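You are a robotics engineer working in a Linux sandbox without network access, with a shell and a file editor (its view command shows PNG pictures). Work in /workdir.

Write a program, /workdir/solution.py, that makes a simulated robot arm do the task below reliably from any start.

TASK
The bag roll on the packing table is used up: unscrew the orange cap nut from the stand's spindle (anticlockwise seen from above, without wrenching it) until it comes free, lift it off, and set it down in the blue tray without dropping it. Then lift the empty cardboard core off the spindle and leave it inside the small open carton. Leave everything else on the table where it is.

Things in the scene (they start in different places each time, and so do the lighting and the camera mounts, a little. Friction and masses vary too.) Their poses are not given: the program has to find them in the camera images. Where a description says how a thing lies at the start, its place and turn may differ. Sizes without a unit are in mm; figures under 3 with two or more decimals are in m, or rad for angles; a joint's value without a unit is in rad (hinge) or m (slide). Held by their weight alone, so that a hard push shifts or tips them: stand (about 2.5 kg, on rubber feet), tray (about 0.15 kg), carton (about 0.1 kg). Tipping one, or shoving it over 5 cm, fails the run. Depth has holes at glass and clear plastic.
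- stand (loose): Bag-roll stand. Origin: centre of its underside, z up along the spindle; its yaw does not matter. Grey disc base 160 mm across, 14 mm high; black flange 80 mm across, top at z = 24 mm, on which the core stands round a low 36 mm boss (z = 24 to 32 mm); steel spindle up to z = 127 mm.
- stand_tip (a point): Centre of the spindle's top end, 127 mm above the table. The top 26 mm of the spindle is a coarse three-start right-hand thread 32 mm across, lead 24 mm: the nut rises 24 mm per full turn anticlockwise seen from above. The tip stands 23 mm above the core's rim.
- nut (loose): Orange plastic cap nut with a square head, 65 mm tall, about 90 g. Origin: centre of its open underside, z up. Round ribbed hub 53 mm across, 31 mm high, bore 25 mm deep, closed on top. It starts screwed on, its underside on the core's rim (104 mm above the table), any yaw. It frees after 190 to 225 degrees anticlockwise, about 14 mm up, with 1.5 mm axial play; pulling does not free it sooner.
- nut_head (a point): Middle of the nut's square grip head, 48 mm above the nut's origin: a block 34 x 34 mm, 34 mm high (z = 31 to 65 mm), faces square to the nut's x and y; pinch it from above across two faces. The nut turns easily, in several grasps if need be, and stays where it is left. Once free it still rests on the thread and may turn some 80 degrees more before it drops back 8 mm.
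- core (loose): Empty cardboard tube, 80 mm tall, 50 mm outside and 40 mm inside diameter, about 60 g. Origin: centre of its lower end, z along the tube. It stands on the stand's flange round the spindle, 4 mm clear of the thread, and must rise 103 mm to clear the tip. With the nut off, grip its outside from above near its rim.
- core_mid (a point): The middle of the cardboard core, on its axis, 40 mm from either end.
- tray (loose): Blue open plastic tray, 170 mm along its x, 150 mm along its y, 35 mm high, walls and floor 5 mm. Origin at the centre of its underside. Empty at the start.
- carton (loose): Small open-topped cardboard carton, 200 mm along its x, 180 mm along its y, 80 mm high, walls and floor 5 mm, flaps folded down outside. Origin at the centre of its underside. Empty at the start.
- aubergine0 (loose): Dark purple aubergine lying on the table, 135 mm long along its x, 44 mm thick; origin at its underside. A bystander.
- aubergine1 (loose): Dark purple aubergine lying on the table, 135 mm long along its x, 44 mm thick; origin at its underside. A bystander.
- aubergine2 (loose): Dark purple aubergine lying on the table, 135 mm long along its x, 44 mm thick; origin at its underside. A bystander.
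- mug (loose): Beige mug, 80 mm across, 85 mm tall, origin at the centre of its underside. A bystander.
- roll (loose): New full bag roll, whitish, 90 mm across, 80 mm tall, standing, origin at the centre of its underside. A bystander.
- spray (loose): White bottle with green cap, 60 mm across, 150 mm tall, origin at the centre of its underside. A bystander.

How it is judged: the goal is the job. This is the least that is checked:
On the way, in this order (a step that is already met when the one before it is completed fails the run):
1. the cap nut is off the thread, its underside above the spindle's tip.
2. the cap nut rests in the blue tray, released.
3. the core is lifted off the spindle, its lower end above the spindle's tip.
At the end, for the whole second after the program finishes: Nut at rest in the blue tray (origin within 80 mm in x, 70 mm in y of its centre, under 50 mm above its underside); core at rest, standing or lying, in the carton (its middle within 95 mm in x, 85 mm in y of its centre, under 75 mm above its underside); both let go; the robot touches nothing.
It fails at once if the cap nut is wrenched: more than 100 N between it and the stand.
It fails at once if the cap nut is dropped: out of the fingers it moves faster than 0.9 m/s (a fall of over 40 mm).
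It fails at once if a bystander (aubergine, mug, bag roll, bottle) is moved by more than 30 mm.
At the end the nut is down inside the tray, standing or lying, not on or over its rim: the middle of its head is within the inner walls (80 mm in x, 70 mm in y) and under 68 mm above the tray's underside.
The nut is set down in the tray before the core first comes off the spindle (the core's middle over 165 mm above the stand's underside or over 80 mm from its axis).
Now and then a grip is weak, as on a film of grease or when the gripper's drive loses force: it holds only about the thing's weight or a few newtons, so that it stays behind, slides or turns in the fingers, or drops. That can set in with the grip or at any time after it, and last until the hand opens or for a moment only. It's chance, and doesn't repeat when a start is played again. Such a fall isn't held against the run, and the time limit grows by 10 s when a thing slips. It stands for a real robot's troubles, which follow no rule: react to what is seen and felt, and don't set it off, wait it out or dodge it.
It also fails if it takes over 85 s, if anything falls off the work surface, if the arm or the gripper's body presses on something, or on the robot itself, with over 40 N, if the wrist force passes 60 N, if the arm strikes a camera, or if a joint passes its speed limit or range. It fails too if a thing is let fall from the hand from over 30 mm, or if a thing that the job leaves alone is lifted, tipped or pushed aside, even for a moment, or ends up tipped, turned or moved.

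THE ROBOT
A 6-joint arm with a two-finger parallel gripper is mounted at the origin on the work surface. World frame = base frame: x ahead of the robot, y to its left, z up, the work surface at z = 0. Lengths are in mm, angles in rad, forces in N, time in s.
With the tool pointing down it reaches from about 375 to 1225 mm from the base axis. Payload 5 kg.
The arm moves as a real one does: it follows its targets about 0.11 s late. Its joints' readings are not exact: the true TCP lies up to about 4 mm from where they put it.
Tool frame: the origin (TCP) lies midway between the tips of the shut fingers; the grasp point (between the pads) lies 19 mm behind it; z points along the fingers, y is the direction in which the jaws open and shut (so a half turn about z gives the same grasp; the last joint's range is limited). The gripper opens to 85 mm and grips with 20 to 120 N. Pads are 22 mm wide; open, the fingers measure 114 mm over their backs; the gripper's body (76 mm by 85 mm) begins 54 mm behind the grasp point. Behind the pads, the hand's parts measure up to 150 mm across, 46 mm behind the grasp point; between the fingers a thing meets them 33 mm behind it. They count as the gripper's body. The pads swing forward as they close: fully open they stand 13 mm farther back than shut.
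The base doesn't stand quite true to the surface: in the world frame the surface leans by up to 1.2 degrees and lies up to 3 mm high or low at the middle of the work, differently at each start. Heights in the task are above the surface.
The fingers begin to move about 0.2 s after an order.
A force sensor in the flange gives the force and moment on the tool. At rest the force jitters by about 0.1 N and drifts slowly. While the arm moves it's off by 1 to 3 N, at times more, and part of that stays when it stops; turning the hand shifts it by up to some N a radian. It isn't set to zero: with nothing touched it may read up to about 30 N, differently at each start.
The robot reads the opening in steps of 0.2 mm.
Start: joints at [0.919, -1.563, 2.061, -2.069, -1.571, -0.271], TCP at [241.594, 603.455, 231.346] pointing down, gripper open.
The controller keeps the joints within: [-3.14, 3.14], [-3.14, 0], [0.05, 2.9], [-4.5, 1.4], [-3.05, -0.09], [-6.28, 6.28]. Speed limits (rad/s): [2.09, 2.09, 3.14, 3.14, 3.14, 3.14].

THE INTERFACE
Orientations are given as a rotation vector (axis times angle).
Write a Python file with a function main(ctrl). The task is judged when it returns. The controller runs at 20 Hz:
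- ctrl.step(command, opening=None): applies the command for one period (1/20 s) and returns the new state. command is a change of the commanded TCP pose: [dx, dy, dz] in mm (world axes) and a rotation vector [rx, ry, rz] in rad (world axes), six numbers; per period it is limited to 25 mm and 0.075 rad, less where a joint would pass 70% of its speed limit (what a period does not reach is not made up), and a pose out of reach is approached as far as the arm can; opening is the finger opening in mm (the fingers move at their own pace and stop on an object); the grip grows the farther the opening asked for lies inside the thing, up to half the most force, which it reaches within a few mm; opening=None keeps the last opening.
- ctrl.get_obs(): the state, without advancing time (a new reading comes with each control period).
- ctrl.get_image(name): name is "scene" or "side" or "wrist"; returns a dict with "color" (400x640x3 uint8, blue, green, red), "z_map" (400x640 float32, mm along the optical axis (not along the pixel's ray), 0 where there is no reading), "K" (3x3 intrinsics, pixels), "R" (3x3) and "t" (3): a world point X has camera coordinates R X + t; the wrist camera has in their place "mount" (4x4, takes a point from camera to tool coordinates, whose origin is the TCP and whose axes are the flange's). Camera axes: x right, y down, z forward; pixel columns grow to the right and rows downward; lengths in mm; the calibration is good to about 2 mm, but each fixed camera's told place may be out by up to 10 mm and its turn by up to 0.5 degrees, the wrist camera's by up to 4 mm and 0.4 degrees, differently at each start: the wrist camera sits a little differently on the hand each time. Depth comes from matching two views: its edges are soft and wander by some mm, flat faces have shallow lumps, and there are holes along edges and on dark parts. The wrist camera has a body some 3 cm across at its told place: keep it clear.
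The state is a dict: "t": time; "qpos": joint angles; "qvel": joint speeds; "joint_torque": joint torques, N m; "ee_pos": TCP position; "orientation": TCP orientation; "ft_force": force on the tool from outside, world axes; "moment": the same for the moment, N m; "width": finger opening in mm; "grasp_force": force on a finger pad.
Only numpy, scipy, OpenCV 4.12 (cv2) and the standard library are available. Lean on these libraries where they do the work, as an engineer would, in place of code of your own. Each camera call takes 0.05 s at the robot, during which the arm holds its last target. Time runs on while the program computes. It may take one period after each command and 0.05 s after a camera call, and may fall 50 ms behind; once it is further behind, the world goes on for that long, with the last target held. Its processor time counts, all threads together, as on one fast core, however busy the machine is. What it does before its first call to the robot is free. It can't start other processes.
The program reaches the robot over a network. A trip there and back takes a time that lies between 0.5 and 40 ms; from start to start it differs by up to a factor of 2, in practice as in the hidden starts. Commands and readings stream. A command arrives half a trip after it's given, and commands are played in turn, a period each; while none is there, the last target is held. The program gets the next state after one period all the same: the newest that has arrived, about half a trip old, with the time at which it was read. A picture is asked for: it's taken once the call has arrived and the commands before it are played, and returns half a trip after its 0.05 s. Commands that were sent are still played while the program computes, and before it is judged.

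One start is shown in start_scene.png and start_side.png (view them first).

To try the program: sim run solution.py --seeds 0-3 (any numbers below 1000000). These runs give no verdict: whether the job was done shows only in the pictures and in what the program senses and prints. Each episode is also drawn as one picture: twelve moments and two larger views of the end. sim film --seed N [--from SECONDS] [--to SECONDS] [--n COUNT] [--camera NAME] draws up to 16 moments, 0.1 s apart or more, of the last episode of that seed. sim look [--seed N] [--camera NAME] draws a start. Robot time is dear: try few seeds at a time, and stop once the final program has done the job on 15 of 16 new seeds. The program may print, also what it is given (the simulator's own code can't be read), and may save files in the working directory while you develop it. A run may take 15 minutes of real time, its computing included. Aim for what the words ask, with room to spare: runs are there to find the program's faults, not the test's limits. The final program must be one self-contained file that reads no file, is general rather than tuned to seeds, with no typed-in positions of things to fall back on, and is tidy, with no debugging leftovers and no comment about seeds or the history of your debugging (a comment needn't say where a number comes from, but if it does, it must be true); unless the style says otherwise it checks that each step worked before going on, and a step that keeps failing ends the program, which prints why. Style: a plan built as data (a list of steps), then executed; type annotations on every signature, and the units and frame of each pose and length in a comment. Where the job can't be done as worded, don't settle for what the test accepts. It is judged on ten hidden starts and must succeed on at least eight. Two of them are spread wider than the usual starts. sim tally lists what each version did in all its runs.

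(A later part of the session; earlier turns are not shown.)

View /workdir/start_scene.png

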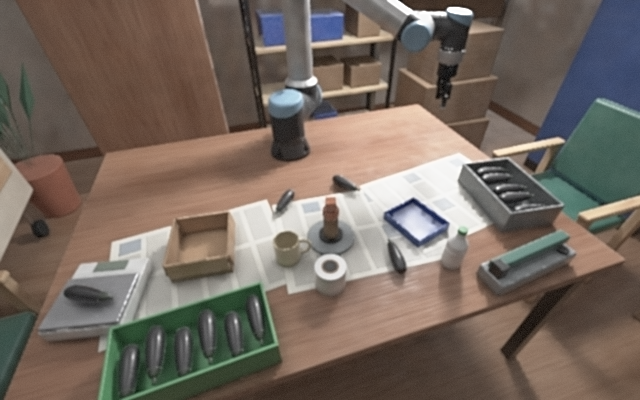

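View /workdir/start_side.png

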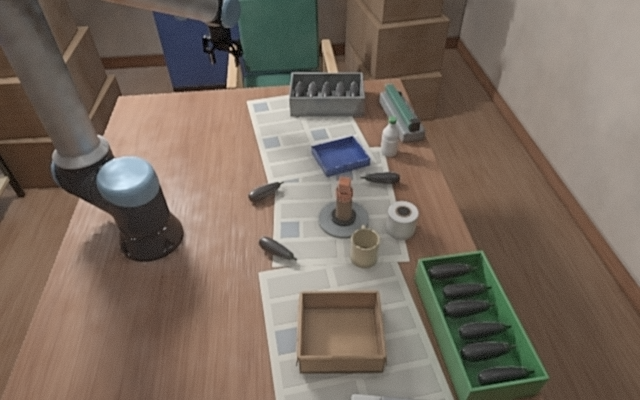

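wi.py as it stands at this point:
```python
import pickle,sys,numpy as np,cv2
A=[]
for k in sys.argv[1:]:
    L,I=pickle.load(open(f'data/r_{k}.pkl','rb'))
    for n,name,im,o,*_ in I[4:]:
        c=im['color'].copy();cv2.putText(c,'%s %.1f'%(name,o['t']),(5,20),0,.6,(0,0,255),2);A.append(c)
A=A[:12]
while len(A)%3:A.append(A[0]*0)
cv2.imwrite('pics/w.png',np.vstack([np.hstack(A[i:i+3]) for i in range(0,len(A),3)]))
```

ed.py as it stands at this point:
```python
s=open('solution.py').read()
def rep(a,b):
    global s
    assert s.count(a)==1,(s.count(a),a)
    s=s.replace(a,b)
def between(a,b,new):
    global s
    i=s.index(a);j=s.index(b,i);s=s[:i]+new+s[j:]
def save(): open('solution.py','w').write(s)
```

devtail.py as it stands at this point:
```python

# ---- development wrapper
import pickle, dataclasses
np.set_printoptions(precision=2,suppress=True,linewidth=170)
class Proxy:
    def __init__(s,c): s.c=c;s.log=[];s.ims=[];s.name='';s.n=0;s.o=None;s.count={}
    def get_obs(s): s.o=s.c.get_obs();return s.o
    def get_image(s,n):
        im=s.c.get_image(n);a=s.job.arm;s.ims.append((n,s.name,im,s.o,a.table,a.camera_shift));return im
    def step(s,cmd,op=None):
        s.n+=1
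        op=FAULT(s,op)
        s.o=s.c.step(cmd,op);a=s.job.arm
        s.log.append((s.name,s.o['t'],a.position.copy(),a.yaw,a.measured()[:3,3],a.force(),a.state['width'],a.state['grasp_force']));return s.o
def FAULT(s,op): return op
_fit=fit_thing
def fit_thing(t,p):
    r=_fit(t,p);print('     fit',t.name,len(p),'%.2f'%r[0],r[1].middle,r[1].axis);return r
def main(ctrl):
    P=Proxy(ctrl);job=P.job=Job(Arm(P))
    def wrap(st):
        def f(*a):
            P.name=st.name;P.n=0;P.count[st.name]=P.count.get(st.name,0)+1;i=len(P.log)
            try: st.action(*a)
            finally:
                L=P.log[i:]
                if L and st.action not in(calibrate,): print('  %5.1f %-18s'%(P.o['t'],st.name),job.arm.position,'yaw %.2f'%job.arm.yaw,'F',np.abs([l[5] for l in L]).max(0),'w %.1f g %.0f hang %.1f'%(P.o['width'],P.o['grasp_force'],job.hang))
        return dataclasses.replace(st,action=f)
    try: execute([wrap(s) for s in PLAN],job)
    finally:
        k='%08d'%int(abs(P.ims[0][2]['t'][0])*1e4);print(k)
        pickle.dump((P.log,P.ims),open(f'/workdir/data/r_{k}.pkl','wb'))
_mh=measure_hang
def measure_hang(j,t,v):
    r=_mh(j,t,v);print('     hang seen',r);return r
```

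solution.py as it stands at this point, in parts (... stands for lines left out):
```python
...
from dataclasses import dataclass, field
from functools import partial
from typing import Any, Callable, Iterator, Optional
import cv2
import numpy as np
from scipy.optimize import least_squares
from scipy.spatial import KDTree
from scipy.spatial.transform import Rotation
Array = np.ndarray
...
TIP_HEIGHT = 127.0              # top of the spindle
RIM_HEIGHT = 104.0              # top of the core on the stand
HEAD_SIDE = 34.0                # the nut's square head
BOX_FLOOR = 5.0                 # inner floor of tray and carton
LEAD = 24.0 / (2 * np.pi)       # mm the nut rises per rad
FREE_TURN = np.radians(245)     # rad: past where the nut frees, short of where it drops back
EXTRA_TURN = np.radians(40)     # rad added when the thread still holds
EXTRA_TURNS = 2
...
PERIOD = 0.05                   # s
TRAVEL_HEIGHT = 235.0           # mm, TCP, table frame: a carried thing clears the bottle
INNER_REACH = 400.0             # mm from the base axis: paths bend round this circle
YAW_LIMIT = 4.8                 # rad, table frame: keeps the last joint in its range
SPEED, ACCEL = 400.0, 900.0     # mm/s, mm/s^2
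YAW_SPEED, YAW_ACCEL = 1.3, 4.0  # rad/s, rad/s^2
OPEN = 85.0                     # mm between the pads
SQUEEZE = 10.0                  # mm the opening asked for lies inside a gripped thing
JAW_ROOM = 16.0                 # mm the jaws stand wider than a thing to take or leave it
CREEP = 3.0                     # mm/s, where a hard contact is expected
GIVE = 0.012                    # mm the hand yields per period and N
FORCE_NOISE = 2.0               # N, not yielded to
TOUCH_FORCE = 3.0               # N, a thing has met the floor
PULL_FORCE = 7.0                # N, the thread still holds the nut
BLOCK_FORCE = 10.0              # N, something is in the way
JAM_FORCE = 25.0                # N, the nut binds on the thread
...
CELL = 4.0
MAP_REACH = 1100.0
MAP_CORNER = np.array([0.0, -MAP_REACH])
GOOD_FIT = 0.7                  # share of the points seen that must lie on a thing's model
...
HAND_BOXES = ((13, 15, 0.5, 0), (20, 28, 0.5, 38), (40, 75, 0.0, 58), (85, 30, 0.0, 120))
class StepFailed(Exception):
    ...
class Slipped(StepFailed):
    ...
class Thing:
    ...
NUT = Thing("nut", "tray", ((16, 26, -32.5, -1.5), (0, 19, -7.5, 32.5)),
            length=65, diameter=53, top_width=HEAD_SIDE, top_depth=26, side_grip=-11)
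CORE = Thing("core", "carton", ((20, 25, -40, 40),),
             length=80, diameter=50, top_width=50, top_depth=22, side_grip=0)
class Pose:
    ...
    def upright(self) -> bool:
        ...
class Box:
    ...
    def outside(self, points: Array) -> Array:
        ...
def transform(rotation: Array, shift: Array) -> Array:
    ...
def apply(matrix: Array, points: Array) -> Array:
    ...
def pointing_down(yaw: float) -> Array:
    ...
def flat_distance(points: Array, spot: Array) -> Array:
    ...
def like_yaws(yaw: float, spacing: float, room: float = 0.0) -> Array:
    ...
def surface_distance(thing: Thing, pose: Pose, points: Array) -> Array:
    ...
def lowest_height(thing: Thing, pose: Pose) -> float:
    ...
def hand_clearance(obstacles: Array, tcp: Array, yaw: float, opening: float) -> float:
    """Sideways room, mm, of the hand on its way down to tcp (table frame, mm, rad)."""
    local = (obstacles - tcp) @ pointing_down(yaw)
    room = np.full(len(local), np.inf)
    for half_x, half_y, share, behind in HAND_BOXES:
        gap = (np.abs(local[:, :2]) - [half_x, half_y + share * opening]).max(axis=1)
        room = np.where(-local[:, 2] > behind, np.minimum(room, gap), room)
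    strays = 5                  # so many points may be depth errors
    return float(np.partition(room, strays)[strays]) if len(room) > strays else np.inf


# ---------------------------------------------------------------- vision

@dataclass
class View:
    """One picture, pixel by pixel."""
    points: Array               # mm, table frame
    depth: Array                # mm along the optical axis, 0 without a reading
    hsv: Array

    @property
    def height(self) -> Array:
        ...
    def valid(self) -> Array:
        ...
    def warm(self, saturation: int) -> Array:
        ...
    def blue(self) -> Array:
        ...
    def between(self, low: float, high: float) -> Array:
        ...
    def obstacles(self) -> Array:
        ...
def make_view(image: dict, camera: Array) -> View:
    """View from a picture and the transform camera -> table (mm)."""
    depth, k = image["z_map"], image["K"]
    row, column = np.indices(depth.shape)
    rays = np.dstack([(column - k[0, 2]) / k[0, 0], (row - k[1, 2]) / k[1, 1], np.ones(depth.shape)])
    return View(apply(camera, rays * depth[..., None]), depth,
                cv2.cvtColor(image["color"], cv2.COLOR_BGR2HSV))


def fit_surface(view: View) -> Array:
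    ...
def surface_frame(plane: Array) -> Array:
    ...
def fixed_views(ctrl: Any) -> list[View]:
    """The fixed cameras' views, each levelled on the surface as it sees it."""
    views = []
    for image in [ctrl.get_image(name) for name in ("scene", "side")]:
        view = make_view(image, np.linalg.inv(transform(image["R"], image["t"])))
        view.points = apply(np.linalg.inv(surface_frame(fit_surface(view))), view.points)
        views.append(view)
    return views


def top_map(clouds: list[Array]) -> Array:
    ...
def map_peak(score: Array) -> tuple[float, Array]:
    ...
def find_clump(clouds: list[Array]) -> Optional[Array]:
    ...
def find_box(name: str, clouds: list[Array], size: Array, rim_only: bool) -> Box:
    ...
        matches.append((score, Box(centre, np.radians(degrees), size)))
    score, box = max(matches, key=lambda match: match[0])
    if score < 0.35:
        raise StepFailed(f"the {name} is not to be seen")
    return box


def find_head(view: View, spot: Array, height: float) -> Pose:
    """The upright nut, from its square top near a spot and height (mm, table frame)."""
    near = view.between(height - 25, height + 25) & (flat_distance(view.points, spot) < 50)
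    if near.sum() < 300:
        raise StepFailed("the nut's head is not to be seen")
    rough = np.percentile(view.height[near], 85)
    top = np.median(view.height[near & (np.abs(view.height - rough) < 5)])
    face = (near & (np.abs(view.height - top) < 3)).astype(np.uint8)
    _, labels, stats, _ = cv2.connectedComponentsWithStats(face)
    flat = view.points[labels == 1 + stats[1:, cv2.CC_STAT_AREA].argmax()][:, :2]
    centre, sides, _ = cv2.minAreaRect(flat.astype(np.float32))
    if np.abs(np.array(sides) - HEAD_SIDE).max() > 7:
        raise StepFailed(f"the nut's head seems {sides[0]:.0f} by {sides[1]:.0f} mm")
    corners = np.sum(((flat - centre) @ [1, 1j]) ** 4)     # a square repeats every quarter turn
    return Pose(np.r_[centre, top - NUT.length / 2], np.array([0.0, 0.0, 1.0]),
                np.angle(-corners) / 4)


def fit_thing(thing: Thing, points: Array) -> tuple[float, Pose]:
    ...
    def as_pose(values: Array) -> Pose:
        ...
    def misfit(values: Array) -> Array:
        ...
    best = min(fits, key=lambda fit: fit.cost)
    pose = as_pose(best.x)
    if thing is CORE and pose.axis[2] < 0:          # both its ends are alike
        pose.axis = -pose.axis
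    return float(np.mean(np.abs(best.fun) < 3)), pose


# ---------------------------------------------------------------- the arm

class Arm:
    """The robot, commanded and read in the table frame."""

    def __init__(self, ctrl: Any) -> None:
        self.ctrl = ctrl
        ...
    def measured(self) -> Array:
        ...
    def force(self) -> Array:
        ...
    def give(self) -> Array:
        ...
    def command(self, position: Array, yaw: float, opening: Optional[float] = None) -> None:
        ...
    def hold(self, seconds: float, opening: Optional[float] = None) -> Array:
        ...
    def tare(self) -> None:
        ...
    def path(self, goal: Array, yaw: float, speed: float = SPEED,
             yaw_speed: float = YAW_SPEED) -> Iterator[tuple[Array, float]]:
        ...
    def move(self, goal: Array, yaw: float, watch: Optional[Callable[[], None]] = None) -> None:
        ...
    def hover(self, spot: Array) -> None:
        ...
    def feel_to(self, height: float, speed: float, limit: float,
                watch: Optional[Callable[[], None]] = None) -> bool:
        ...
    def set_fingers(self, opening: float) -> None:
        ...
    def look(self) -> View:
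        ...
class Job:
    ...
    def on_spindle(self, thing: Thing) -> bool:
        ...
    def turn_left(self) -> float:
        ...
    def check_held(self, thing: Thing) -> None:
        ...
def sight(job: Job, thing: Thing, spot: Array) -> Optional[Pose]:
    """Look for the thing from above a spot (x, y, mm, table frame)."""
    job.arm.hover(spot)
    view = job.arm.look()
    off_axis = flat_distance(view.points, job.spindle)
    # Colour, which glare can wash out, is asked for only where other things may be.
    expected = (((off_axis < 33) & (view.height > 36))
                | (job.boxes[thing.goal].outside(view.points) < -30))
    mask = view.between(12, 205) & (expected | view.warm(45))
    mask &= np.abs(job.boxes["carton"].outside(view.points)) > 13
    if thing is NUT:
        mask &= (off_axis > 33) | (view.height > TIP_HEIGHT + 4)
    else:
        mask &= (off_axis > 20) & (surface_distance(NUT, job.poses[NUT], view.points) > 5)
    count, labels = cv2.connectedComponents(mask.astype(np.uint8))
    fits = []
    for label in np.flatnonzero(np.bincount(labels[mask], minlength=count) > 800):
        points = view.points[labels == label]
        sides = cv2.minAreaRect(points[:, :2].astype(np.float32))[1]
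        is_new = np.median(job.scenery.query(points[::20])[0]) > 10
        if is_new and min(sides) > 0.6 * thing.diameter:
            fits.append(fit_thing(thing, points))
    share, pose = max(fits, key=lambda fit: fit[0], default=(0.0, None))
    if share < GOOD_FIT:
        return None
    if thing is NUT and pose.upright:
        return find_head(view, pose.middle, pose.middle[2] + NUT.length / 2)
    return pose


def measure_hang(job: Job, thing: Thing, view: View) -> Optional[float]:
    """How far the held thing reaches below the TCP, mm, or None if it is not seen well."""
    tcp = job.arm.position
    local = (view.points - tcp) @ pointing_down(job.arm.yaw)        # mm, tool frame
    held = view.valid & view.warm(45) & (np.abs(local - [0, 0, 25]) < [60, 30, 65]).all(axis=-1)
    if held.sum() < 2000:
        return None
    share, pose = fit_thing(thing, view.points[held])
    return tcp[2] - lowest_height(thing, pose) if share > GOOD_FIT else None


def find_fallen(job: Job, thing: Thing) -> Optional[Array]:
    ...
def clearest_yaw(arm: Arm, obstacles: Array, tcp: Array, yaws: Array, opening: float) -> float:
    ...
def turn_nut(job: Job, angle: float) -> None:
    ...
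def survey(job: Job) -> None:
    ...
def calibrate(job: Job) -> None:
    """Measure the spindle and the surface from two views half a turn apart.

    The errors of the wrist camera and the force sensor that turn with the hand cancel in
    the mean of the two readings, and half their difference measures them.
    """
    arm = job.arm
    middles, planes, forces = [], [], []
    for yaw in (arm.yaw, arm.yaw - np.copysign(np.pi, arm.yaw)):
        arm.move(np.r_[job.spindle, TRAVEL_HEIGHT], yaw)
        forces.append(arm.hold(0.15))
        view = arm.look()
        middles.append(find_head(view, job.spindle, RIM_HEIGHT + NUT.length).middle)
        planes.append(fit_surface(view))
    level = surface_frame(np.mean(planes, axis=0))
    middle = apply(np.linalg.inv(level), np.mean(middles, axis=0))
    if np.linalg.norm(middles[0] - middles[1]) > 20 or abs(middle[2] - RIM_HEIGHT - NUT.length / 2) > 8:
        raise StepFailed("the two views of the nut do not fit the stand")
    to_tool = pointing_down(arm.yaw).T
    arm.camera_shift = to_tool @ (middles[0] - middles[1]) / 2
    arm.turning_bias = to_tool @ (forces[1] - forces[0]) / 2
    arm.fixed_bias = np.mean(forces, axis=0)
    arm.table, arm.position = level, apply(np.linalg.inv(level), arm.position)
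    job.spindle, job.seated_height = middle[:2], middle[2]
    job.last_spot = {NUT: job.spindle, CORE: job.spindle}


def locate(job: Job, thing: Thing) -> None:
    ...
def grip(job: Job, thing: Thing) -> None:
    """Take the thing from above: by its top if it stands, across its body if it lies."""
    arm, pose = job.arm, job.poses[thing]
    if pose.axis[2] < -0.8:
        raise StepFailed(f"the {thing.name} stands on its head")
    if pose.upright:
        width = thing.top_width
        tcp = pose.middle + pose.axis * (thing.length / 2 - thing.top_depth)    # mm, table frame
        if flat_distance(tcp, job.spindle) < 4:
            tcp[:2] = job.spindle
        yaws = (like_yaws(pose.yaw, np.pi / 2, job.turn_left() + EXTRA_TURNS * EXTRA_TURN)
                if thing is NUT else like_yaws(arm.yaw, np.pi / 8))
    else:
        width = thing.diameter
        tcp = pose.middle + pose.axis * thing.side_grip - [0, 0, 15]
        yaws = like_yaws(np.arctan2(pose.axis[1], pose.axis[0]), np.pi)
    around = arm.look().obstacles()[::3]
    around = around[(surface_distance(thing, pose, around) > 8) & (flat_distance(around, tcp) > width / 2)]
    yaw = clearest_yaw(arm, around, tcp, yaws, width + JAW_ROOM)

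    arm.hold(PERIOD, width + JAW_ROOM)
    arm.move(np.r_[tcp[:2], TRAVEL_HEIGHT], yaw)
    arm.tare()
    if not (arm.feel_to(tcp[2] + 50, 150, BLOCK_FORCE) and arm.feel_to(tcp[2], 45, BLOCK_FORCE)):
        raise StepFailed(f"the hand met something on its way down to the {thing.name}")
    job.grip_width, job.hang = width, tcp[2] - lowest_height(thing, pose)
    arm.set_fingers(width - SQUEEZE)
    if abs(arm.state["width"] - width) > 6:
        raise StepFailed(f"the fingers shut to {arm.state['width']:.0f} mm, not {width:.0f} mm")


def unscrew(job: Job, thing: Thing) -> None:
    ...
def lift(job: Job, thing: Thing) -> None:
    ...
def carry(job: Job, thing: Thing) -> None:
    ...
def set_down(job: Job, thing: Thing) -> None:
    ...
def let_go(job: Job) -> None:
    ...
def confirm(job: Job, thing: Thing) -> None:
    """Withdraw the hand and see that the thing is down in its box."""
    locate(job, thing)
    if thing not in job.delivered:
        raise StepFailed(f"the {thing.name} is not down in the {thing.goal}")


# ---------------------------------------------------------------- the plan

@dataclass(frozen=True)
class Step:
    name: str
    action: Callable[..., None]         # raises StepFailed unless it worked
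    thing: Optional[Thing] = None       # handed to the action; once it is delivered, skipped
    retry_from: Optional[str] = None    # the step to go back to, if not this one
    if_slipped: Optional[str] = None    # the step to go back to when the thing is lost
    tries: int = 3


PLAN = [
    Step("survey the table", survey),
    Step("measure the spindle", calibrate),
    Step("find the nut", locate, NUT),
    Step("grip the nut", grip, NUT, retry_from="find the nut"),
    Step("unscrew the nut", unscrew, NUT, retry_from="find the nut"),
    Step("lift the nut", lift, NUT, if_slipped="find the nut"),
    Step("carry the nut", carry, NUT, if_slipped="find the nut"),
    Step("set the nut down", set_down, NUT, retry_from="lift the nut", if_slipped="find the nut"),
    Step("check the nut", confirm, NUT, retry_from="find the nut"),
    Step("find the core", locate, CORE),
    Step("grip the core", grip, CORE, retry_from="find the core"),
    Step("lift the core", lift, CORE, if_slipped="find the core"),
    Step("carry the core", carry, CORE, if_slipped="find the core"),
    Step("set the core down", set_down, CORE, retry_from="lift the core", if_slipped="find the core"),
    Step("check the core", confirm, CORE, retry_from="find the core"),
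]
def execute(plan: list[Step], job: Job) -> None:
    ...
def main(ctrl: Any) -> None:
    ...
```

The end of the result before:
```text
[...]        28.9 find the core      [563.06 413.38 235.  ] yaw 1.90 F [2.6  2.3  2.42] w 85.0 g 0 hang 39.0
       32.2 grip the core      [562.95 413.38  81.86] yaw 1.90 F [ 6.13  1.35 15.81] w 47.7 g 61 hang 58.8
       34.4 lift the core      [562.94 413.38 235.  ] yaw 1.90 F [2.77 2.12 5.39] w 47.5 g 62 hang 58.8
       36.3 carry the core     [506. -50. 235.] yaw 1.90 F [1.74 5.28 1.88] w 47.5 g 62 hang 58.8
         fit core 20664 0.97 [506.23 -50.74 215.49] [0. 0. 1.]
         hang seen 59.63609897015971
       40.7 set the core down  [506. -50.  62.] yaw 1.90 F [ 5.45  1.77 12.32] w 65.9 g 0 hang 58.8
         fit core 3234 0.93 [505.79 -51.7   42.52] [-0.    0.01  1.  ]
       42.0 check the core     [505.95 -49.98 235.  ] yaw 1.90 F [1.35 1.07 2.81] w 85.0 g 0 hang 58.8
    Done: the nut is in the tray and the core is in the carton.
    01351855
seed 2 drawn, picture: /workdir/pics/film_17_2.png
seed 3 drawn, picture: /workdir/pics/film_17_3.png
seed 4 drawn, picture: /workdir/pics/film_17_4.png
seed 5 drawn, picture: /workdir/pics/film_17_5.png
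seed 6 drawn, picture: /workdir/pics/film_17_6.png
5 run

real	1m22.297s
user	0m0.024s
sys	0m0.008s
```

```bash
cd /workdir; sed -i 's/if flat_distance(tcp, job.spindle) < 4:/if flat_distance(tcp, job.spindle) < 8:/' solution.py
cat > fault.py <<'E'
def FAULT(s,op):
    k='%08d'%int(abs(s.ims[0][2]['t'][0])*1e4)
    if op is not None: s.want=op;s.left=0
    for name,n,extra in FAULTS.get(k,[]):
        if s.name==name and s.count[name]==1 and s.n==n:
            s.left=5;print('  >>> fault',name,s.o['t']);return s.o['width']+extra
    if getattr(s,'left',0):
        s.left-=1
        if not s.left: return s.want
    return op
KEY=['01192562','01443238','01044684','01069764','01279651','01127560','01351855','01234712']
E
cat > f1.py <<'E'
FAULTS={KEY[1]:[('lift the nut',1,4),('lift the core',12,4)],KEY[2]:[('carry the nut',14,4),('carry the core',7,4)],
KEY[3]:[('unscrew the nut',45,16),('lift the core',38,4)],KEY[6]:[('carry the nut',21,4),('carry the core',12,4)]}
E
cat solution.py devtail.py fault.py f1.py > devf.py; sim run devf.py --seeds 1,2,3,6
```

```text
seed 1: ran (54.28 s, 1.27 s of it while the program computed)
  peaks (forces smoothed over 0.04 s; joint_speed as a share of its limit): {'wrist_N': 13.08, 'joint_speed': 0.43}
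  printed:
         fit nut 5605 0.96 [487.79 415.8  135.65] [ 0.   -0.01  1.  ]
        6.2 find the nut       [488.08 414.13 235.  ] yaw -1.95 F [1.37 1.33 0.91] w 85.0 g 0 hang 0.0
        9.7 grip the nut       [488.08 414.13 142.06] yaw -2.35 F [1.85 1.46 4.52] w 33.1 g 59 hang 39.0
       16.1 unscrew the nut    [488.09 414.13 161.88] yaw 1.93 F [2.55 1.8  3.47] w 33.1 g 59 hang 39.0
      >>> fault lift the nut 16.0667
       16.6 lift the nut       [488.09 414.13 198.44] yaw 1.93 F [1.46 1.36 2.46] w 25.3 g 0 hang 39.0
    16.6 s: could not lift the nut: the nut slipped out of the fingers
         fit nut 6964 0.95 [490.38 412.68 151.4 ] [0.01 0.01 1.  ]
       18.1 find the nut       [488.1  414.14 235.  ] yaw 1.93 F [1.62 1.27 2.21] w 75.7 g 0 hang 39.0
       20.8 grip the nut       [488.08 414.13 157.83] yaw 1.92 F [1.1  1.15 3.06] w 32.9 g 62 hang 39.0
       22.6 unscrew the nut    [488.08 414.13 161.94] yaw 2.08 F [0.85 1.78 2.32] w 32.9 g 62 hang 39.0
       23.7 lift the nut       [488.08 414.13 235.  ] yaw 2.08 F [0.9  1.05 2.05] w 32.9 g 62 hang 39.0
       26.0 carry the nut      [ 438. -194.  235.] yaw 2.08 F [1.86 3.28 2.67] w 32.9 g 62 hang 39.0
         fit nut 16618 0.92 [ 438.51 -195.29  228.43] [-0.02 -0.    1.  ]
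         hang seen 39.567398860477454
       30.6 set the nut down   [ 438.   -194.     42.38] yaw 2.08 F [ 3.71  3.36 12.35] w 50.0 g 0 hang 39.0
         fit nut 3222 0.94 [ 438.94 -196.16   35.91] [-0.  0.  1.]
       31.9 check the nut      [ 437.93 -193.93  235.  ] yaw 2.08 F [2.09 1.05 3.52] w 75.7 g 0 hang 39.0
         fit core 1894 0.95 [488.79 413.24  63.09] [-0.01 -0.    1.  ]
       34.3 find the core      [488.08 414.13 235.  ] yaw 2.08 F [2.55 2.35 3.  ] w 85.0 g 0 hang 39.0
       37.6 grip the core      [488.01 414.12  81.45] yaw 2.08 F [ 4.49  2.5  15.66] w 48.0 g 61 hang 58.2
      >>> fault lift the core 38.1583
       38.7 lift the core      [488.01 414.12 156.48] yaw 2.08 F [1.52 1.77 5.36] w 40.8 g 0 hang 58.2
    38.7 s: could not lift the core: the core slipped out of the fingers
         fit core 1897 0.92 [487.41 412.82  62.99] [-0.  0.  1.]
       40.3 find the core      [488.03 414.13 235.  ] yaw 2.08 F [1.3  1.75 2.18] w 85.0 g 0 hang 58.2
       43.5 grip the core      [487.97 414.08  81.38] yaw 2.08 F [ 7.15  5.05 18.42] w 48.0 g 61 hang 58.1
       45.8 lift the core      [487.97 414.08 235.  ] yaw 2.08 F [1.69 1.34 5.42] w 48.0 g 62 hang 58.1
       47.2 carry the core     [434. 130. 235.] yaw 2.08 F [1.92 3.08 2.01] w 48.0 g 62 hang 58.1
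         fit core 21870 0.93 [433.6  129.94 216.86] [0.02 0.01 1.  ]
         hang seen 58.618722109699604
       51.5 set the core down  [434.   130.    61.97] yaw 2.08 F [3.48 1.59 9.51] w 65.9 g 0 hang 58.1
         fit core 3187 0.94 [432.62 128.44  43.21] [0.01 0.01 1.  ]
       52.8 check the core     [433.96 130.   235.  ] yaw 2.08 F [1.54 1.05 2.04] w 85.0 g 0 hang 58.1
    Done: the nut is in the tray and the core is in the carton.
    01443238
seed 2: ran (64.56 s, 1.57 s of it while the program computed)
  peaks (forces smoothed over 0.04 s; joint_speed as a share of its limit): {'wrist_N': 9.62, 'joint_speed': 0.41}
  printed:
         fit nut 5664 0.97 [571.31  91.93 135.79] [-0.   -0.01  1.  ]
        7.1 find the nut       [570.66  90.5  235.  ] yaw -1.95 F [1.7  1.29 0.97] w 85.0 g 0 hang 0.0
       10.4 grip the nut       [570.66  90.5  142.12] yaw -2.16 F [1.49 1.18 2.24] w 33.1 g 60 hang 39.0
       16.7 unscrew the nut    [570.75  90.52 161.81] yaw 2.12 F [3.11 2.56 2.9 ] w 33.1 g 60 hang 39.0
       17.8 lift the nut       [570.75  90.52 235.  ] yaw 2.12 F [1.47 1.07 2.81] w 33.1 g 60 hang 39.0
      >>> fault carry the nut 18.475
       19.0 carry the nut      [ 533.46 -296.58  235.  ] yaw 2.12 F [1.11 2.71 4.08] w 25.3 g 0 hang 39.0
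    19.0 s: could not carry the nut: the nut slipped out of the fingers
         fit nut 3101 0.96 [ 547.45 -185.28   30.79] [-0.  0.  1.]
         fit nut 3052 0.96 [ 546.41 -186.08   30.96] [-0.01  0.    1.  ]
       21.5 find the nut       [ 546.07 -185.31  235.  ] yaw 2.12 F [1.91 5.03 1.95] w 85.0 g 0 hang 39.0
       25.2 grip the nut       [ 545.41 -185.55   37.37] yaw 2.19 F [1.28 1.11 4.96] w 33.1 g 59 hang 39.0
       28.1 lift the nut       [ 545.41 -185.55  235.  ] yaw 2.19 F [1.59 1.11 3.32] w 33.1 g 59 hang 39.0
       29.3 carry the nut      [ 526. -374.  235.] yaw 2.19 F [1.05 3.05 2.49] w 33.1 g 59 hang 39.0
         fit nut 17327 0.97 [ 525.97 -374.16  227.97] [-0.03  0.    1.  ]
         hang seen 40.27259686075567
       34.1 set the nut down   [ 526.   -374.     42.46] yaw 2.19 F [2.6  2.53 8.45] w 50.0 g 0 hang 39.0
         fit nut 3272 0.95 [ 527.16 -374.42   35.77] [0.01 0.01 1.  ]
       35.4 check the nut      [ 525.94 -373.93  235.  ] yaw 2.19 F [1.73 1.49 3.34] w 75.7 g 0 hang 39.0
         fit core 2052 0.94 [570.9   90.52  63.15] [ 0.04 -0.02  1.  ]
       37.5 find the core      [570.66  90.5  235.  ] yaw 2.19 F [1.91 2.41 2.5 ] w 85.0 g 0 hang 39.0
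       40.8 grip the core      [570.63  90.5   81.42] yaw 2.19 F [ 3.44  1.06 12.47] w 48.0 g 61 hang 59.0
       43.0 lift the core      [570.63  90.5  235.  ] yaw 2.19 F [2.02 1.06 5.64] w 48.0 g 62 hang 59.0
      >>> fault carry the core 43.325
       43.9 carry the core     [532.94 329.9  235.  ] yaw 2.19 F [1.77 1.5  1.79] w 40.8 g 0 hang 59.0
    43.9 s: could not carry the core: the core slipped out of the fingers
         fit core 4718 0.97 [671.46 165.89  24.76] [0.95 0.32 0.  ]
         fit core 5599 0.98 [671.64 166.28  24.24] [-0.95 -0.31  0.  ]
       46.6 find the core      [671.46 165.89 235.  ] yaw 2.19 F [2.25 4.12 1.27] w 85.0 g 0 hang 59.0
       51.6 grip the core      [671.62 166.28   9.34] yaw 3.46 F [3.61 1.2  7.27] w 47.7 g 61 hang 10.0
       54.9 lift the core      [671.62 166.28 235.  ] yaw 3.46 F [1.49 1.09 2.88] w 47.7 g 62 hang 10.0
       56.5 carry the core     [526. 374. 235.] yaw 4.64 F [2.28 2.37 2.46] w 47.7 g 62 hang 10.0
         fit core 32665 0.99 [526.14 373.87 249.17] [-0.08 -1.    0.  ]
         hang seen 10.979491050922348
       61.1 set the core down  [526.   374.    15.33] yaw 4.64 F [3.14 1.96 7.96] w 65.9 g 0 hang 10.0
         fit core 6083 0.96 [531.95 373.89  28.75] [0.09 1.   0.  ]
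         fit core 6155 0.95 [532.16 373.1   28.61] [-0.09 -1.    0.  ]
       63.1 check the core     [531.95 373.89 235.  ] yaw 4.64 F [1.33 1.05 2.93] w 85.0 g 0 hang 10.0
    Done: the nut is in the tray and the core is in the carton.
    01044684
seed 3: ran (55.85 s, 1.52 s of it while the program computed)
  peaks (forces smoothed over 0.04 s; joint_speed as a share of its limit): {'wrist_N': 11.27, 'joint_speed': 0.41}
  printed:
         fit nut 5654 0.96 [640.53 200.73 135.3 ] [-0. -0.  1.]
        6.9 find the nut       [639.83 199.57 235.  ] yaw -1.95 F [1.11 0.87 1.26] w 85.0 g 0 hang 0.0
       10.3 grip the nut       [639.83 199.57 141.76] yaw -2.29 F [1.56 1.02 4.7 ] w 32.9 g 60 hang 39.0
      >>> fault unscrew the nut 12.4917
       12.8 unscrew the nut    [639.84 199.57 149.98] yaw -0.14 F [2.44 2.17 3.5 ] w 44.8 g 0 hang 39.0
    12.8 s: could not unscrew the nut: the nut turned in the fingers
         fit nut 6247 0.96 [638.21 198.98 142.51] [ 0.01 -0.    1.  ]
       14.3 find the nut       [639.86 199.54 235.  ] yaw -0.14 F [1.   0.85 3.66] w 84.6 g 0 hang 39.0
       17.6 grip the nut       [639.83 199.57 148.89] yaw -0.31 F [1.15 0.88 3.53] w 32.9 g 61 hang 39.0
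       21.8 unscrew the nut    [639.83 199.57 161.47] yaw 2.06 F [1.69 1.35 2.74] w 32.9 g 61 hang 39.0
       22.9 lift the nut       [639.83 199.57 235.  ] yaw 2.06 F [1.4  0.7  2.22] w 32.9 g 61 hang 39.0
       24.4 carry the nut      [ 586. -106.  235.] yaw 2.06 F [1.45 2.82 1.62] w 32.9 g 61 hang 39.0
         fit nut 17287 0.91 [ 586.53 -107.12  228.05] [-0.01  0.02  1.  ]
         hang seen 40.088801397192924
       29.3 set the nut down   [ 586.   -106.     42.17] yaw 2.06 F [ 6.07  2.49 12.28] w 50.0 g 0 hang 39.0
         fit nut 3216 0.94 [ 586.77 -108.08   36.06] [-0.01  0.02  1.  ]
       30.6 check the nut      [ 585.95 -105.97  235.  ] yaw 2.06 F [1.66 1.53 2.71] w 75.7 g 0 hang 39.0
         fit core 1808 0.95 [640.73 198.25  62.64] [-0.    0.02  1.  ]
       32.3 find the core      [639.83 199.57 235.  ] yaw 2.06 F [1.42 1.94 1.77] w 85.0 g 0 hang 39.0
       35.6 grip the core      [639.78 199.57  80.94] yaw 2.06 F [ 3.62  2.16 11.63] w 48.2 g 60 hang 58.4
      >>> fault lift the core 37.45
       37.9 lift the core      [639.78 199.57 235.  ] yaw 2.06 F [2.17 1.53 7.33] w 51.9 g 0 hang 58.4
       38.0 carry the core     [638.68 193.14 235.  ] yaw 2.06 F [0.57 1.36 0.05] w 40.8 g 0 hang 58.4
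    38.0 s: could not carry the core: the core slipped out of the fingers
         fit core 1660 0.94 [646.21 196.06  72.52] [-0.07  0.03  1.  ]
         fit core 1701 0.93 [646.12 195.91  72.23] [-0.08  0.04  1.  ]
       39.8 find the core      [646.21 196.06 235.  ] yaw 2.06 F [0.87 1.47 1.06] w 85.0 g 0 hang 58.4
       43.1 grip the core      [639.83 199.57  90.38] yaw 2.06 F [1.42 1.57 9.09] w 48.4 g 60 hang 60.0
       45.3 lift the core      [638.88 199.74 235.  ] yaw 2.06 F [7.8  4.66 6.58] w 48.2 g 63 hang 60.0
       47.6 carry the core     [ 534. -418.  235.] yaw 2.06 F [1.48 2.85 2.16] w 48.2 g 63 hang 60.0
         fit core 19553 0.96 [ 539.68 -421.9   216.31] [-0.11 -0.    0.99]
         hang seen 61.1710860356184
       52.4 set the core down  [ 534.   -418.     63.49] yaw 2.06 F [1.48 1.79 4.86] w 65.9 g 0 hang 60.0
         fit core 3345 0.91 [ 543.26 -422.03   43.14] [0.01 0.02 1.  ]
         fit core 3263 0.91 [ 543.38 -422.28   43.26] [-0.01  0.02  1.  ]
       54.4 check the core     [ 543.26 -422.03  235.  ] yaw 2.06 F [1.07 1.54 2.63] w 85.0 g 0 hang 60.0
    Done: the nut is in the tray and the core is in the carton.
    01069764
seed 6: ran (24.23 s, 1.07 s of it while the program computed)
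  peaks (forces smoothed over 0.04 s; joint_speed as a share of its limit): {'wrist_N': 4.33, 'joint_speed': 0.41}
  printed:
         fit nut 5565 0.97 [562.56 415.19 135.33] [-0.01 -0.    1.  ]
        6.5 find the nut       [562.84 413.5  235.  ] yaw -1.95 F [0.96 0.81 1.58] w 85.0 g 0 hang 0.0
       10.0 grip the nut       [562.84 413.5  141.71] yaw -2.36 F [1.67 1.33 3.41] w 32.9 g 59 hang 39.0
       16.3 unscrew the nut    [562.83 413.5  161.51] yaw 1.90 F [2.21 1.72 2.98] w 32.9 g 59 hang 39.0
       17.4 lift the nut       [562.83 413.5  235.  ] yaw 1.90 F [1.38 0.88 2.86] w 32.9 g 59 hang 39.0
      >>> fault carry the nut 18.3667
       18.9 carry the nut      [ 583.87 -112.66  235.  ] yaw 1.90 F [1.58 2.95 2.67] w 25.1 g 0 hang 39.0
    18.9 s: could not carry the nut: the nut slipped out of the fingers
         fit nut 3713 0.73 [ 556.75 -115.08   41.48] [-0.14 -0.26  0.95]
       20.4 find the nut       [581.86 -49.52 235.  ] yaw 1.90 F [1.74 3.47 1.4 ] w 85.0 g 0 hang 39.0
    20.4 s: could not find the nut: the nut's head seems 94 by 44 mm
         fit nut 3729 0.70 [ 554.72 -114.84   41.18] [-0.02 -0.3   0.96]
         fit nut 3824 0.77 [ 554.64 -115.68   41.25] [-0.08 -0.31  0.95]
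       22.2 find the nut       [ 538. -114.  235.] yaw 1.90 F [1.65 2.21 1.11] w 85.0 g 0 hang 39.0
    22.2 s: could not find the nut: the nut's head seems 72 by 8 mm
         fit nut 3852 0.73 [ 554.2  -115.47   41.57] [-0.07 -0.32  0.94]
       22.8 find the nut       [ 538. -114.  235.] yaw 1.90 F [0.89 1.23 0.29] w 85.0 g 0 hang 39.0
    22.8 s: could not find the nut: the nut's head seems 71 by 8 mm
    Stopped: 'find the nut' failed 3 times.
    01351855
seed 1 drawn, picture: /workdir/pics/film_21_1.png
seed 2 drawn, picture: /workdir/pics/film_21_2.png
seed 3 drawn, picture: /workdir/pics/film_21_3.png
seed 6 drawn, picture: /workdir/pics/film_21_6.png
4 run
```

```bash
cd /workdir; python3 wi.py 01351855
```

View /workdir/pics/w.png

View /workdir/pics/film_21_2.png

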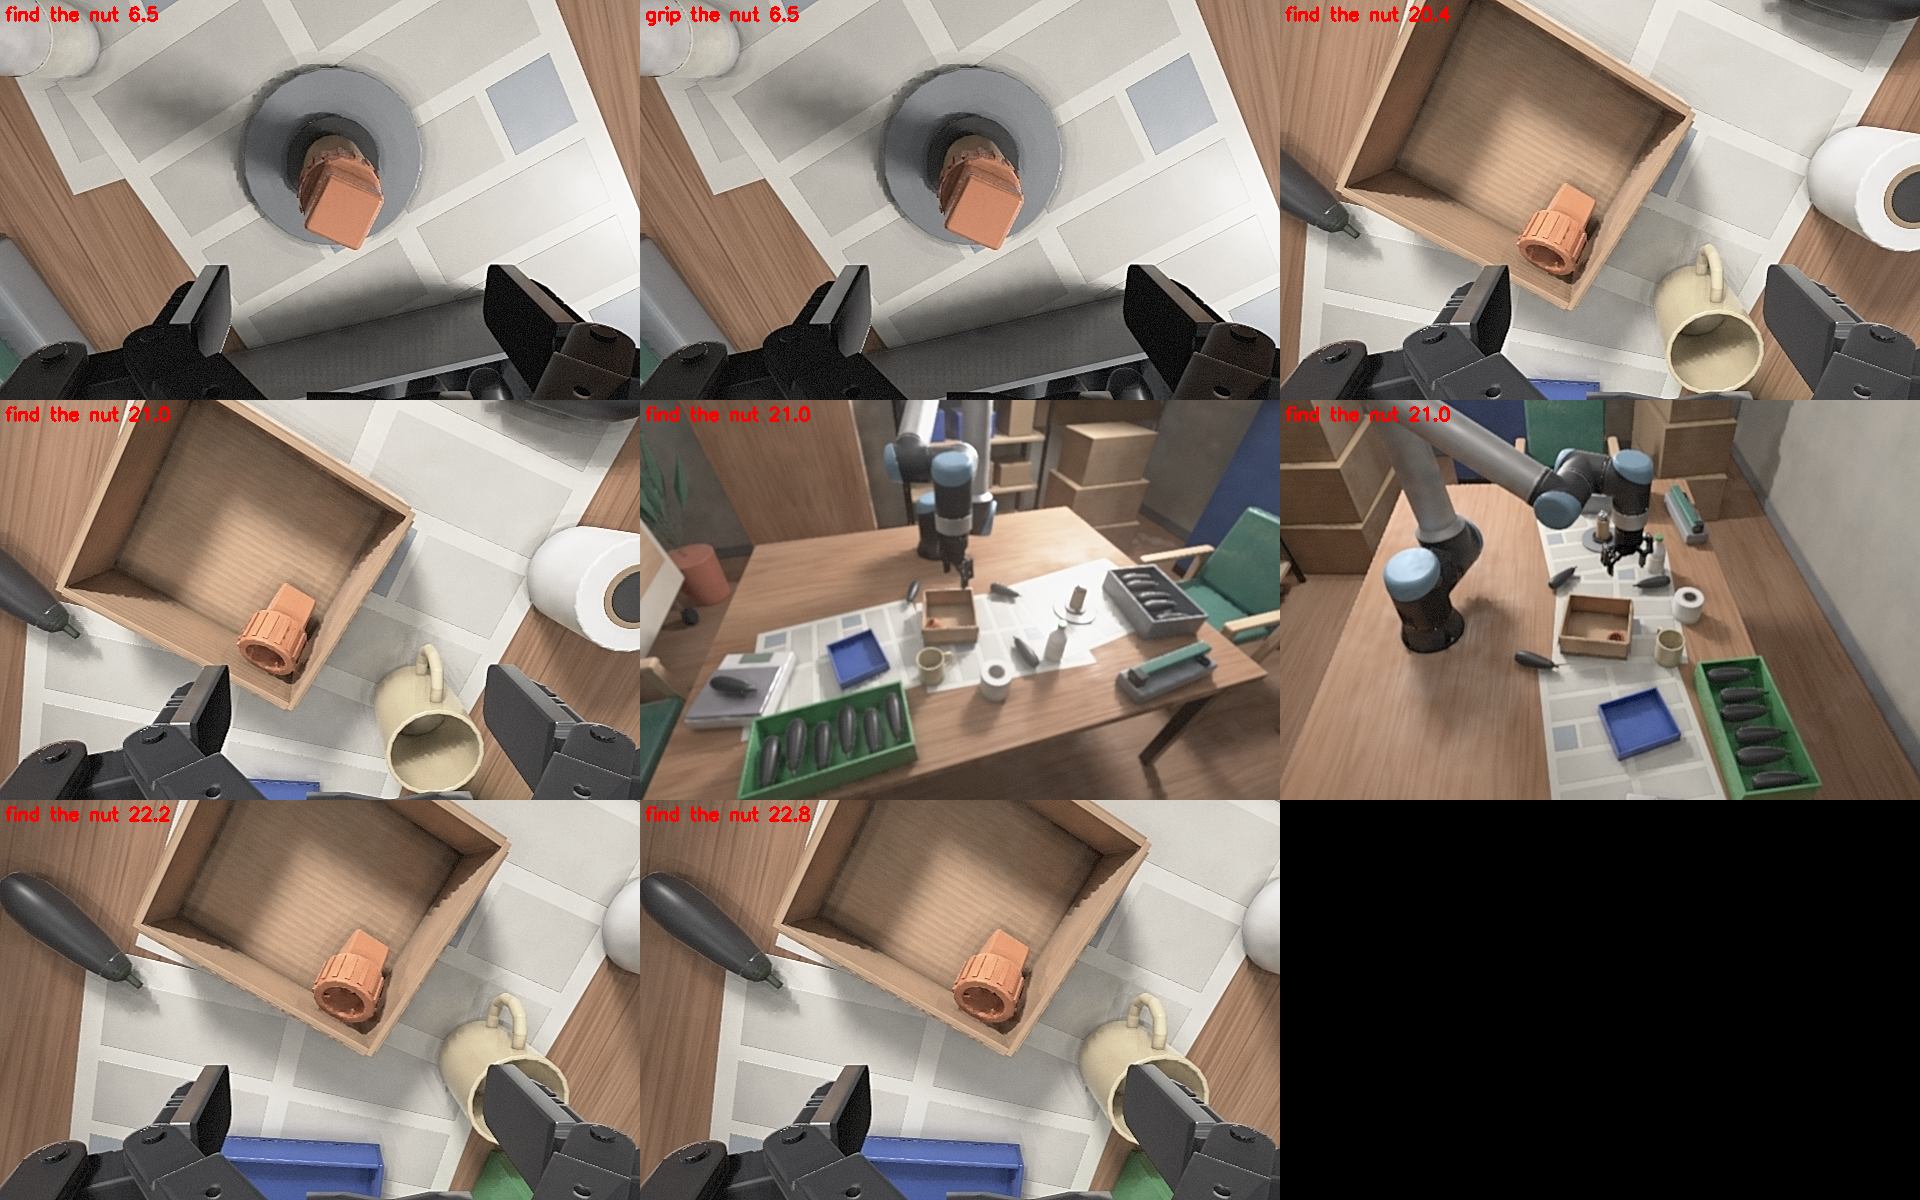

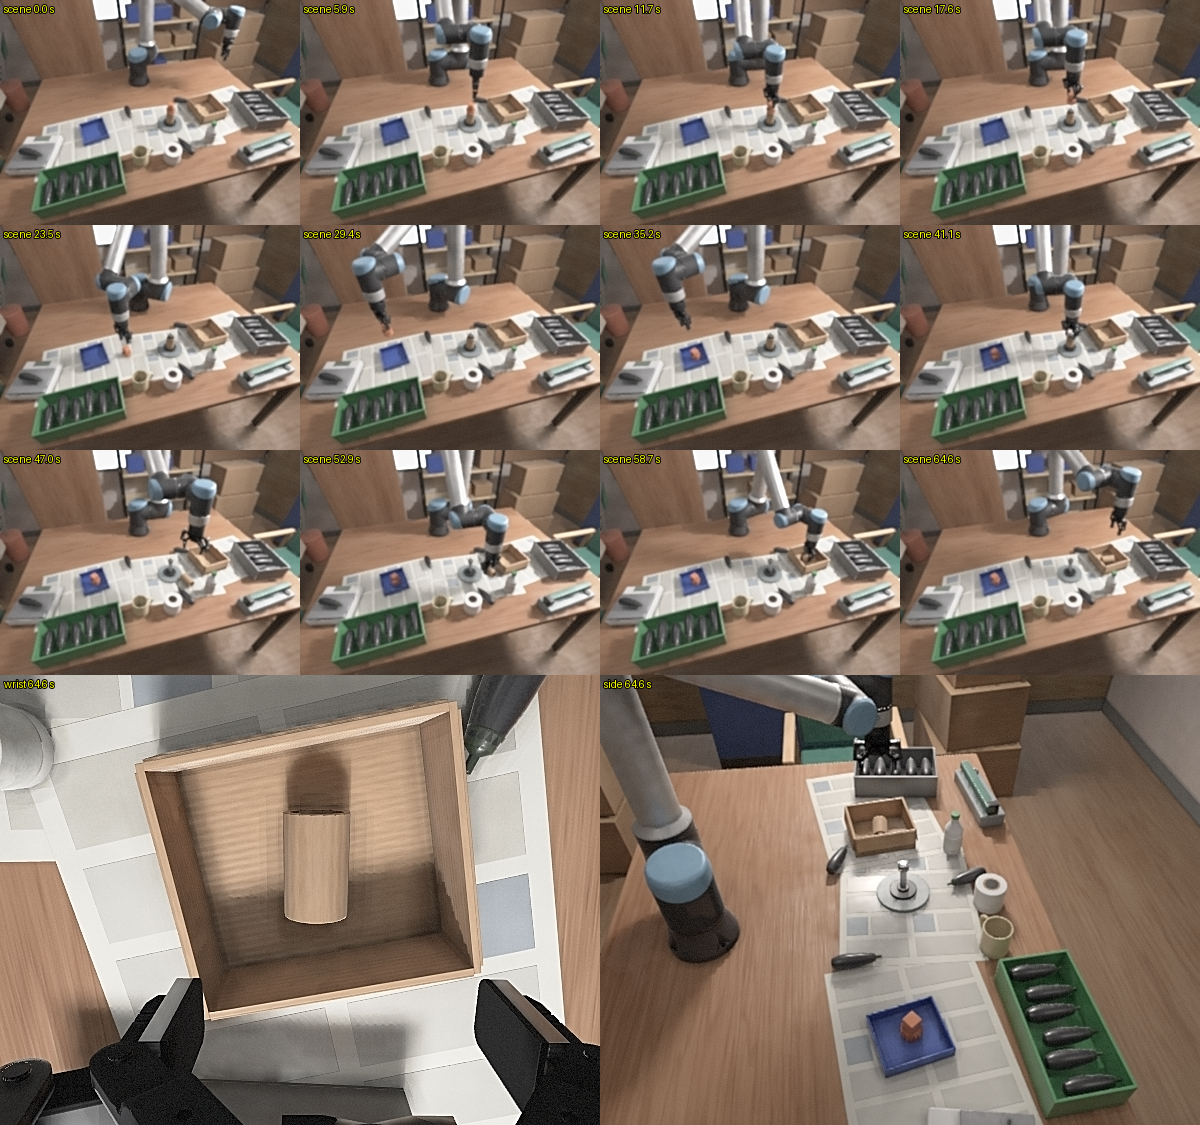

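```bash
cd /workdir; cp data/r_01351855.pkl data/lying.pkl; cat > e2.py <<'E'
from ed import *
between("def fit_thing","# ---------------------------------------------------------------- the arm",'''def fit_thing(thing: Thing, points: Array, eye: Array) -> tuple[float, Pose]:
    """Fit the thing to points seen from eye (mm, table frame): the share on it, and its pose."""
    points = points[::max(1, len(points) // 200)]
    rays = (eye - points) / np.linalg.norm(eye - points, axis=1, keepdims=True)
    empty = np.vstack([points + step * rays for step in (6, 15)])   # seen through, so not in it

    def as_pose(values: Array) -> Pose:
        return Pose(values[:3], values[3:] / np.linalg.norm(values[3:]))

    def misfit(values: Array) -> Array:
        pose = as_pose(values)
        return np.r_[surface_distance(thing, pose, points),
                     np.minimum(surface_distance(thing, pose, empty), 0),
                     np.linalg.norm(values[3:]) - 1]

    top = np.percentile(points[:, 2], 95)
    spot = cv2.minAreaRect(points[:, :2].astype(np.float32))[0]
    guesses = [np.r_[spot, top - thing.length / 2, 0, 0, up] for up in (1, -1)]
    guesses += [np.r_[spot, top - thing.diameter / 2, np.cos(heading), np.sin(heading), 0]
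                for heading in np.arange(8) * np.pi / 4]
    fits = [least_squares(misfit, guess, loss="soft_l1", x_scale=[30, 30, 30, 1, 1, 1], max_nfev=20)
            for guess in guesses]
    pose = as_pose(min(fits, key=lambda fit: fit.cost).x)
    if thing is CORE and pose.axis[2] < 0:          # both its ends are alike
        pose.axis = -pose.axis
    return float(np.mean(np.abs(surface_distance(thing, pose, points)) < 3)), pose


''')
rep("    hsv: Array\n","    hsv: Array\n    eye: Array                  # the camera's place, mm, table frame\n")
rep("cv2.COLOR_BGR2HSV))","cv2.COLOR_BGR2HSV), camera[:3, 3])")
rep('''        view = make_view(image, np.linalg.inv(transform(image["R"], image["t"])))
        view.points = apply(np.linalg.inv(surface_frame(fit_surface(view))), view.points)
        views.append(view)
''','''        camera = np.linalg.inv(transform(image["R"], image["t"]))       # camera -> world, mm
        table = surface_frame(fit_surface(make_view(image, camera)))    # table -> world, mm
        views.append(make_view(image, np.linalg.inv(table) @ camera))
''')
rep("fit_thing(thing, points))","fit_thing(thing, points, view.eye))")
rep("view.points[held])","view.points[held], view.eye)")
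rep("(flat_distance(view.points, spot) < 50)","(flat_distance(view.points, spot) < radius)")
rep('''spot: Array, height: float) -> Pose:
    """The upright nut, from its square top near a spot and height (mm, table frame)."""''','''spot: Array, radius: float, height: float) -> Pose:
    """The upright nut, from its top within a radius of a spot, near a height (mm, table frame)."""''')
rep("find_head(view, pose.middle, ","find_head(view, pose.middle + pose.axis * NUT.length / 2, 28,\n                         ")
rep("find_head(view, job.spindle, ","find_head(view, job.spindle, 55, ")
save()
E
python3 e2.py; sed -i 's/def fit_thing(t,p):/def fit_thing(t,p,e):/; s/_fit(t,p)/_fit(t,p,e)/' devtail.py
cat > off.py <<'E'
import solution as S,sys,time,pickle
from solution import *
np.set_printoptions(precision=2,suppress=True,linewidth=170)
_f=S.fit_thing
def ff(t,p,e):
    t0=time.process_time();r=_f(t,p,e);print('     fit',t.name,len(p),'%.2f'%r[0],r[1].middle,r[1].axis,'low %.1f'%lowest_height(t,r[1]),'%.2fs'%(time.process_time()-t0));return r
S.fit_thing=ff
class A:
    def hover(s,x):pass
    def look(s):return s.v
    def get_image(s,n):return s.I[n=='side'][2]
for f in sys.argv[1:]:
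    L,I=pickle.load(open(f,'rb'));a=A();a.ctrl=a;a.I=I;j=Job(a);survey(j)
    j.spindle=[l for l in L if l[0]=='find the nut'][4][2][:2]
    for n,name,im,o,T,s in I[4:]:
        if n=='wrist' and name[:4] in('find','chec'):
            a.v=make_view(im,np.linalg.inv(T)@transform(Rotation.from_rotvec(o['orientation']).as_matrix(),o['ee_pos'])@transform(np.eye(3),s)@im['mount'])
            print(name,o['t'])
            try: sight(j,NUT if 'nut' in name else CORE,None) if 'core' in name else j.poses.__setitem__(NUT,sight(j,NUT,None))
            except StepFailed as e:print(e)
E
python3 off.py data/lying.pkl data/r_01044684.pkl data/r_01069764.pkl
```

```text
find the nut 6.5
     fit nut 5574 0.98 [562.   415.12 135.36] [-0.01 -0.01  1.  ] low 102.4 0.18s
find the nut 20.4167
     fit nut 3713 0.94 [ 556.86 -114.12   37.8 ] [ 0.16  0.64 -0.76] low 0.8 0.29s
find the nut 21.0
     fit nut 3729 0.92 [ 557.   -114.2    37.74] [ 0.16  0.63 -0.76] low 0.7 0.18s
find the nut 22.1667
     fit nut 3824 0.94 [ 556.75 -114.55   37.79] [ 0.14  0.64 -0.76] low 0.8 0.18s
find the nut 22.7583
     fit nut 3852 0.94 [ 556.6  -114.37   37.71] [ 0.14  0.65 -0.75] low 0.8 0.16s
find the nut 7.1083
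     fit nut 6851 0.88 [570.94  92.26 135.6 ] [-0.   -0.04  1.  ] low 102.2 0.19s
find the nut 20.525
     fit nut 3101 0.98 [ 547.66 -184.67   30.69] [0.01 0.   1.  ] low -2.0 0.30s
find the nut 21.4917
     fit nut 3052 0.96 [ 546.04 -186.09   30.86] [-0.01  0.02  1.  ] low -2.1 0.17s
check the nut 35.3917
     fit nut 3272 0.96 [ 526.74 -374.22   35.86] [-0.02  0.01  1.  ] low 2.8 0.18s
find the core 37.5083
     fit core 2440 0.74 [573.67  92.06  80.73] [0.07 0.11 0.99] low 37.8 0.15s
find the core 45.275
     fit core 4718 0.97 [670.18 167.74  25.04] [-0.97 -0.25  0.03] low -1.2 0.15s
find the core 46.625
     fit core 5599 0.99 [668.06 165.15  24.26] [-0.95 -0.32  0.  ] low -0.8 0.12s
check the core 62.4167
     fit core 6083 0.97 [531.81 373.48  28.78] [0.09 1.   0.  ] low 3.7 0.12s
check the core 63.0667
     fit core 6155 0.96 [532.16 372.63  28.71] [0.08 1.   0.  ] low 3.7 0.13s
find the nut 6.925
     fit nut 5653 0.97 [640.5  201.22 135.24] [-0.  0.  1.] low 102.7 0.14s
find the nut 14.3417
     fit nut 6260 0.96 [638.09 198.74 142.42] [ 0.01 -0.01  1.  ] low 109.5 0.28s
check the nut 30.6333
     fit nut 3216 0.94 [ 586.43 -107.76   36.12] [-0.02  0.02  1.  ] low 2.9 0.34s
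find the core 32.3333
     fit core 1885 0.87 [641.7  198.08  75.81] [ 0.03 -0.02  1.  ] low 34.9 0.14s
find the core 39.1
     fit core 1985 0.90 [646.27 195.72  72.38] [-0.05  0.04  1.  ] low 30.9 0.15s
find the core 39.7583
     fit core 1829 0.92 [649.57 199.54  74.45] [-0.05 -0.05  1.  ] low 32.8 0.14s
check the core 53.6
     fit core 3345 0.89 [ 543.42 -421.91   42.9 ] [-0.    0.02  1.  ] low 2.4 0.14s
check the core 54.35
     fit core 3263 0.93 [ 543.32 -422.21   43.18] [0.   0.02 1.  ] low 2.8 0.13s
```

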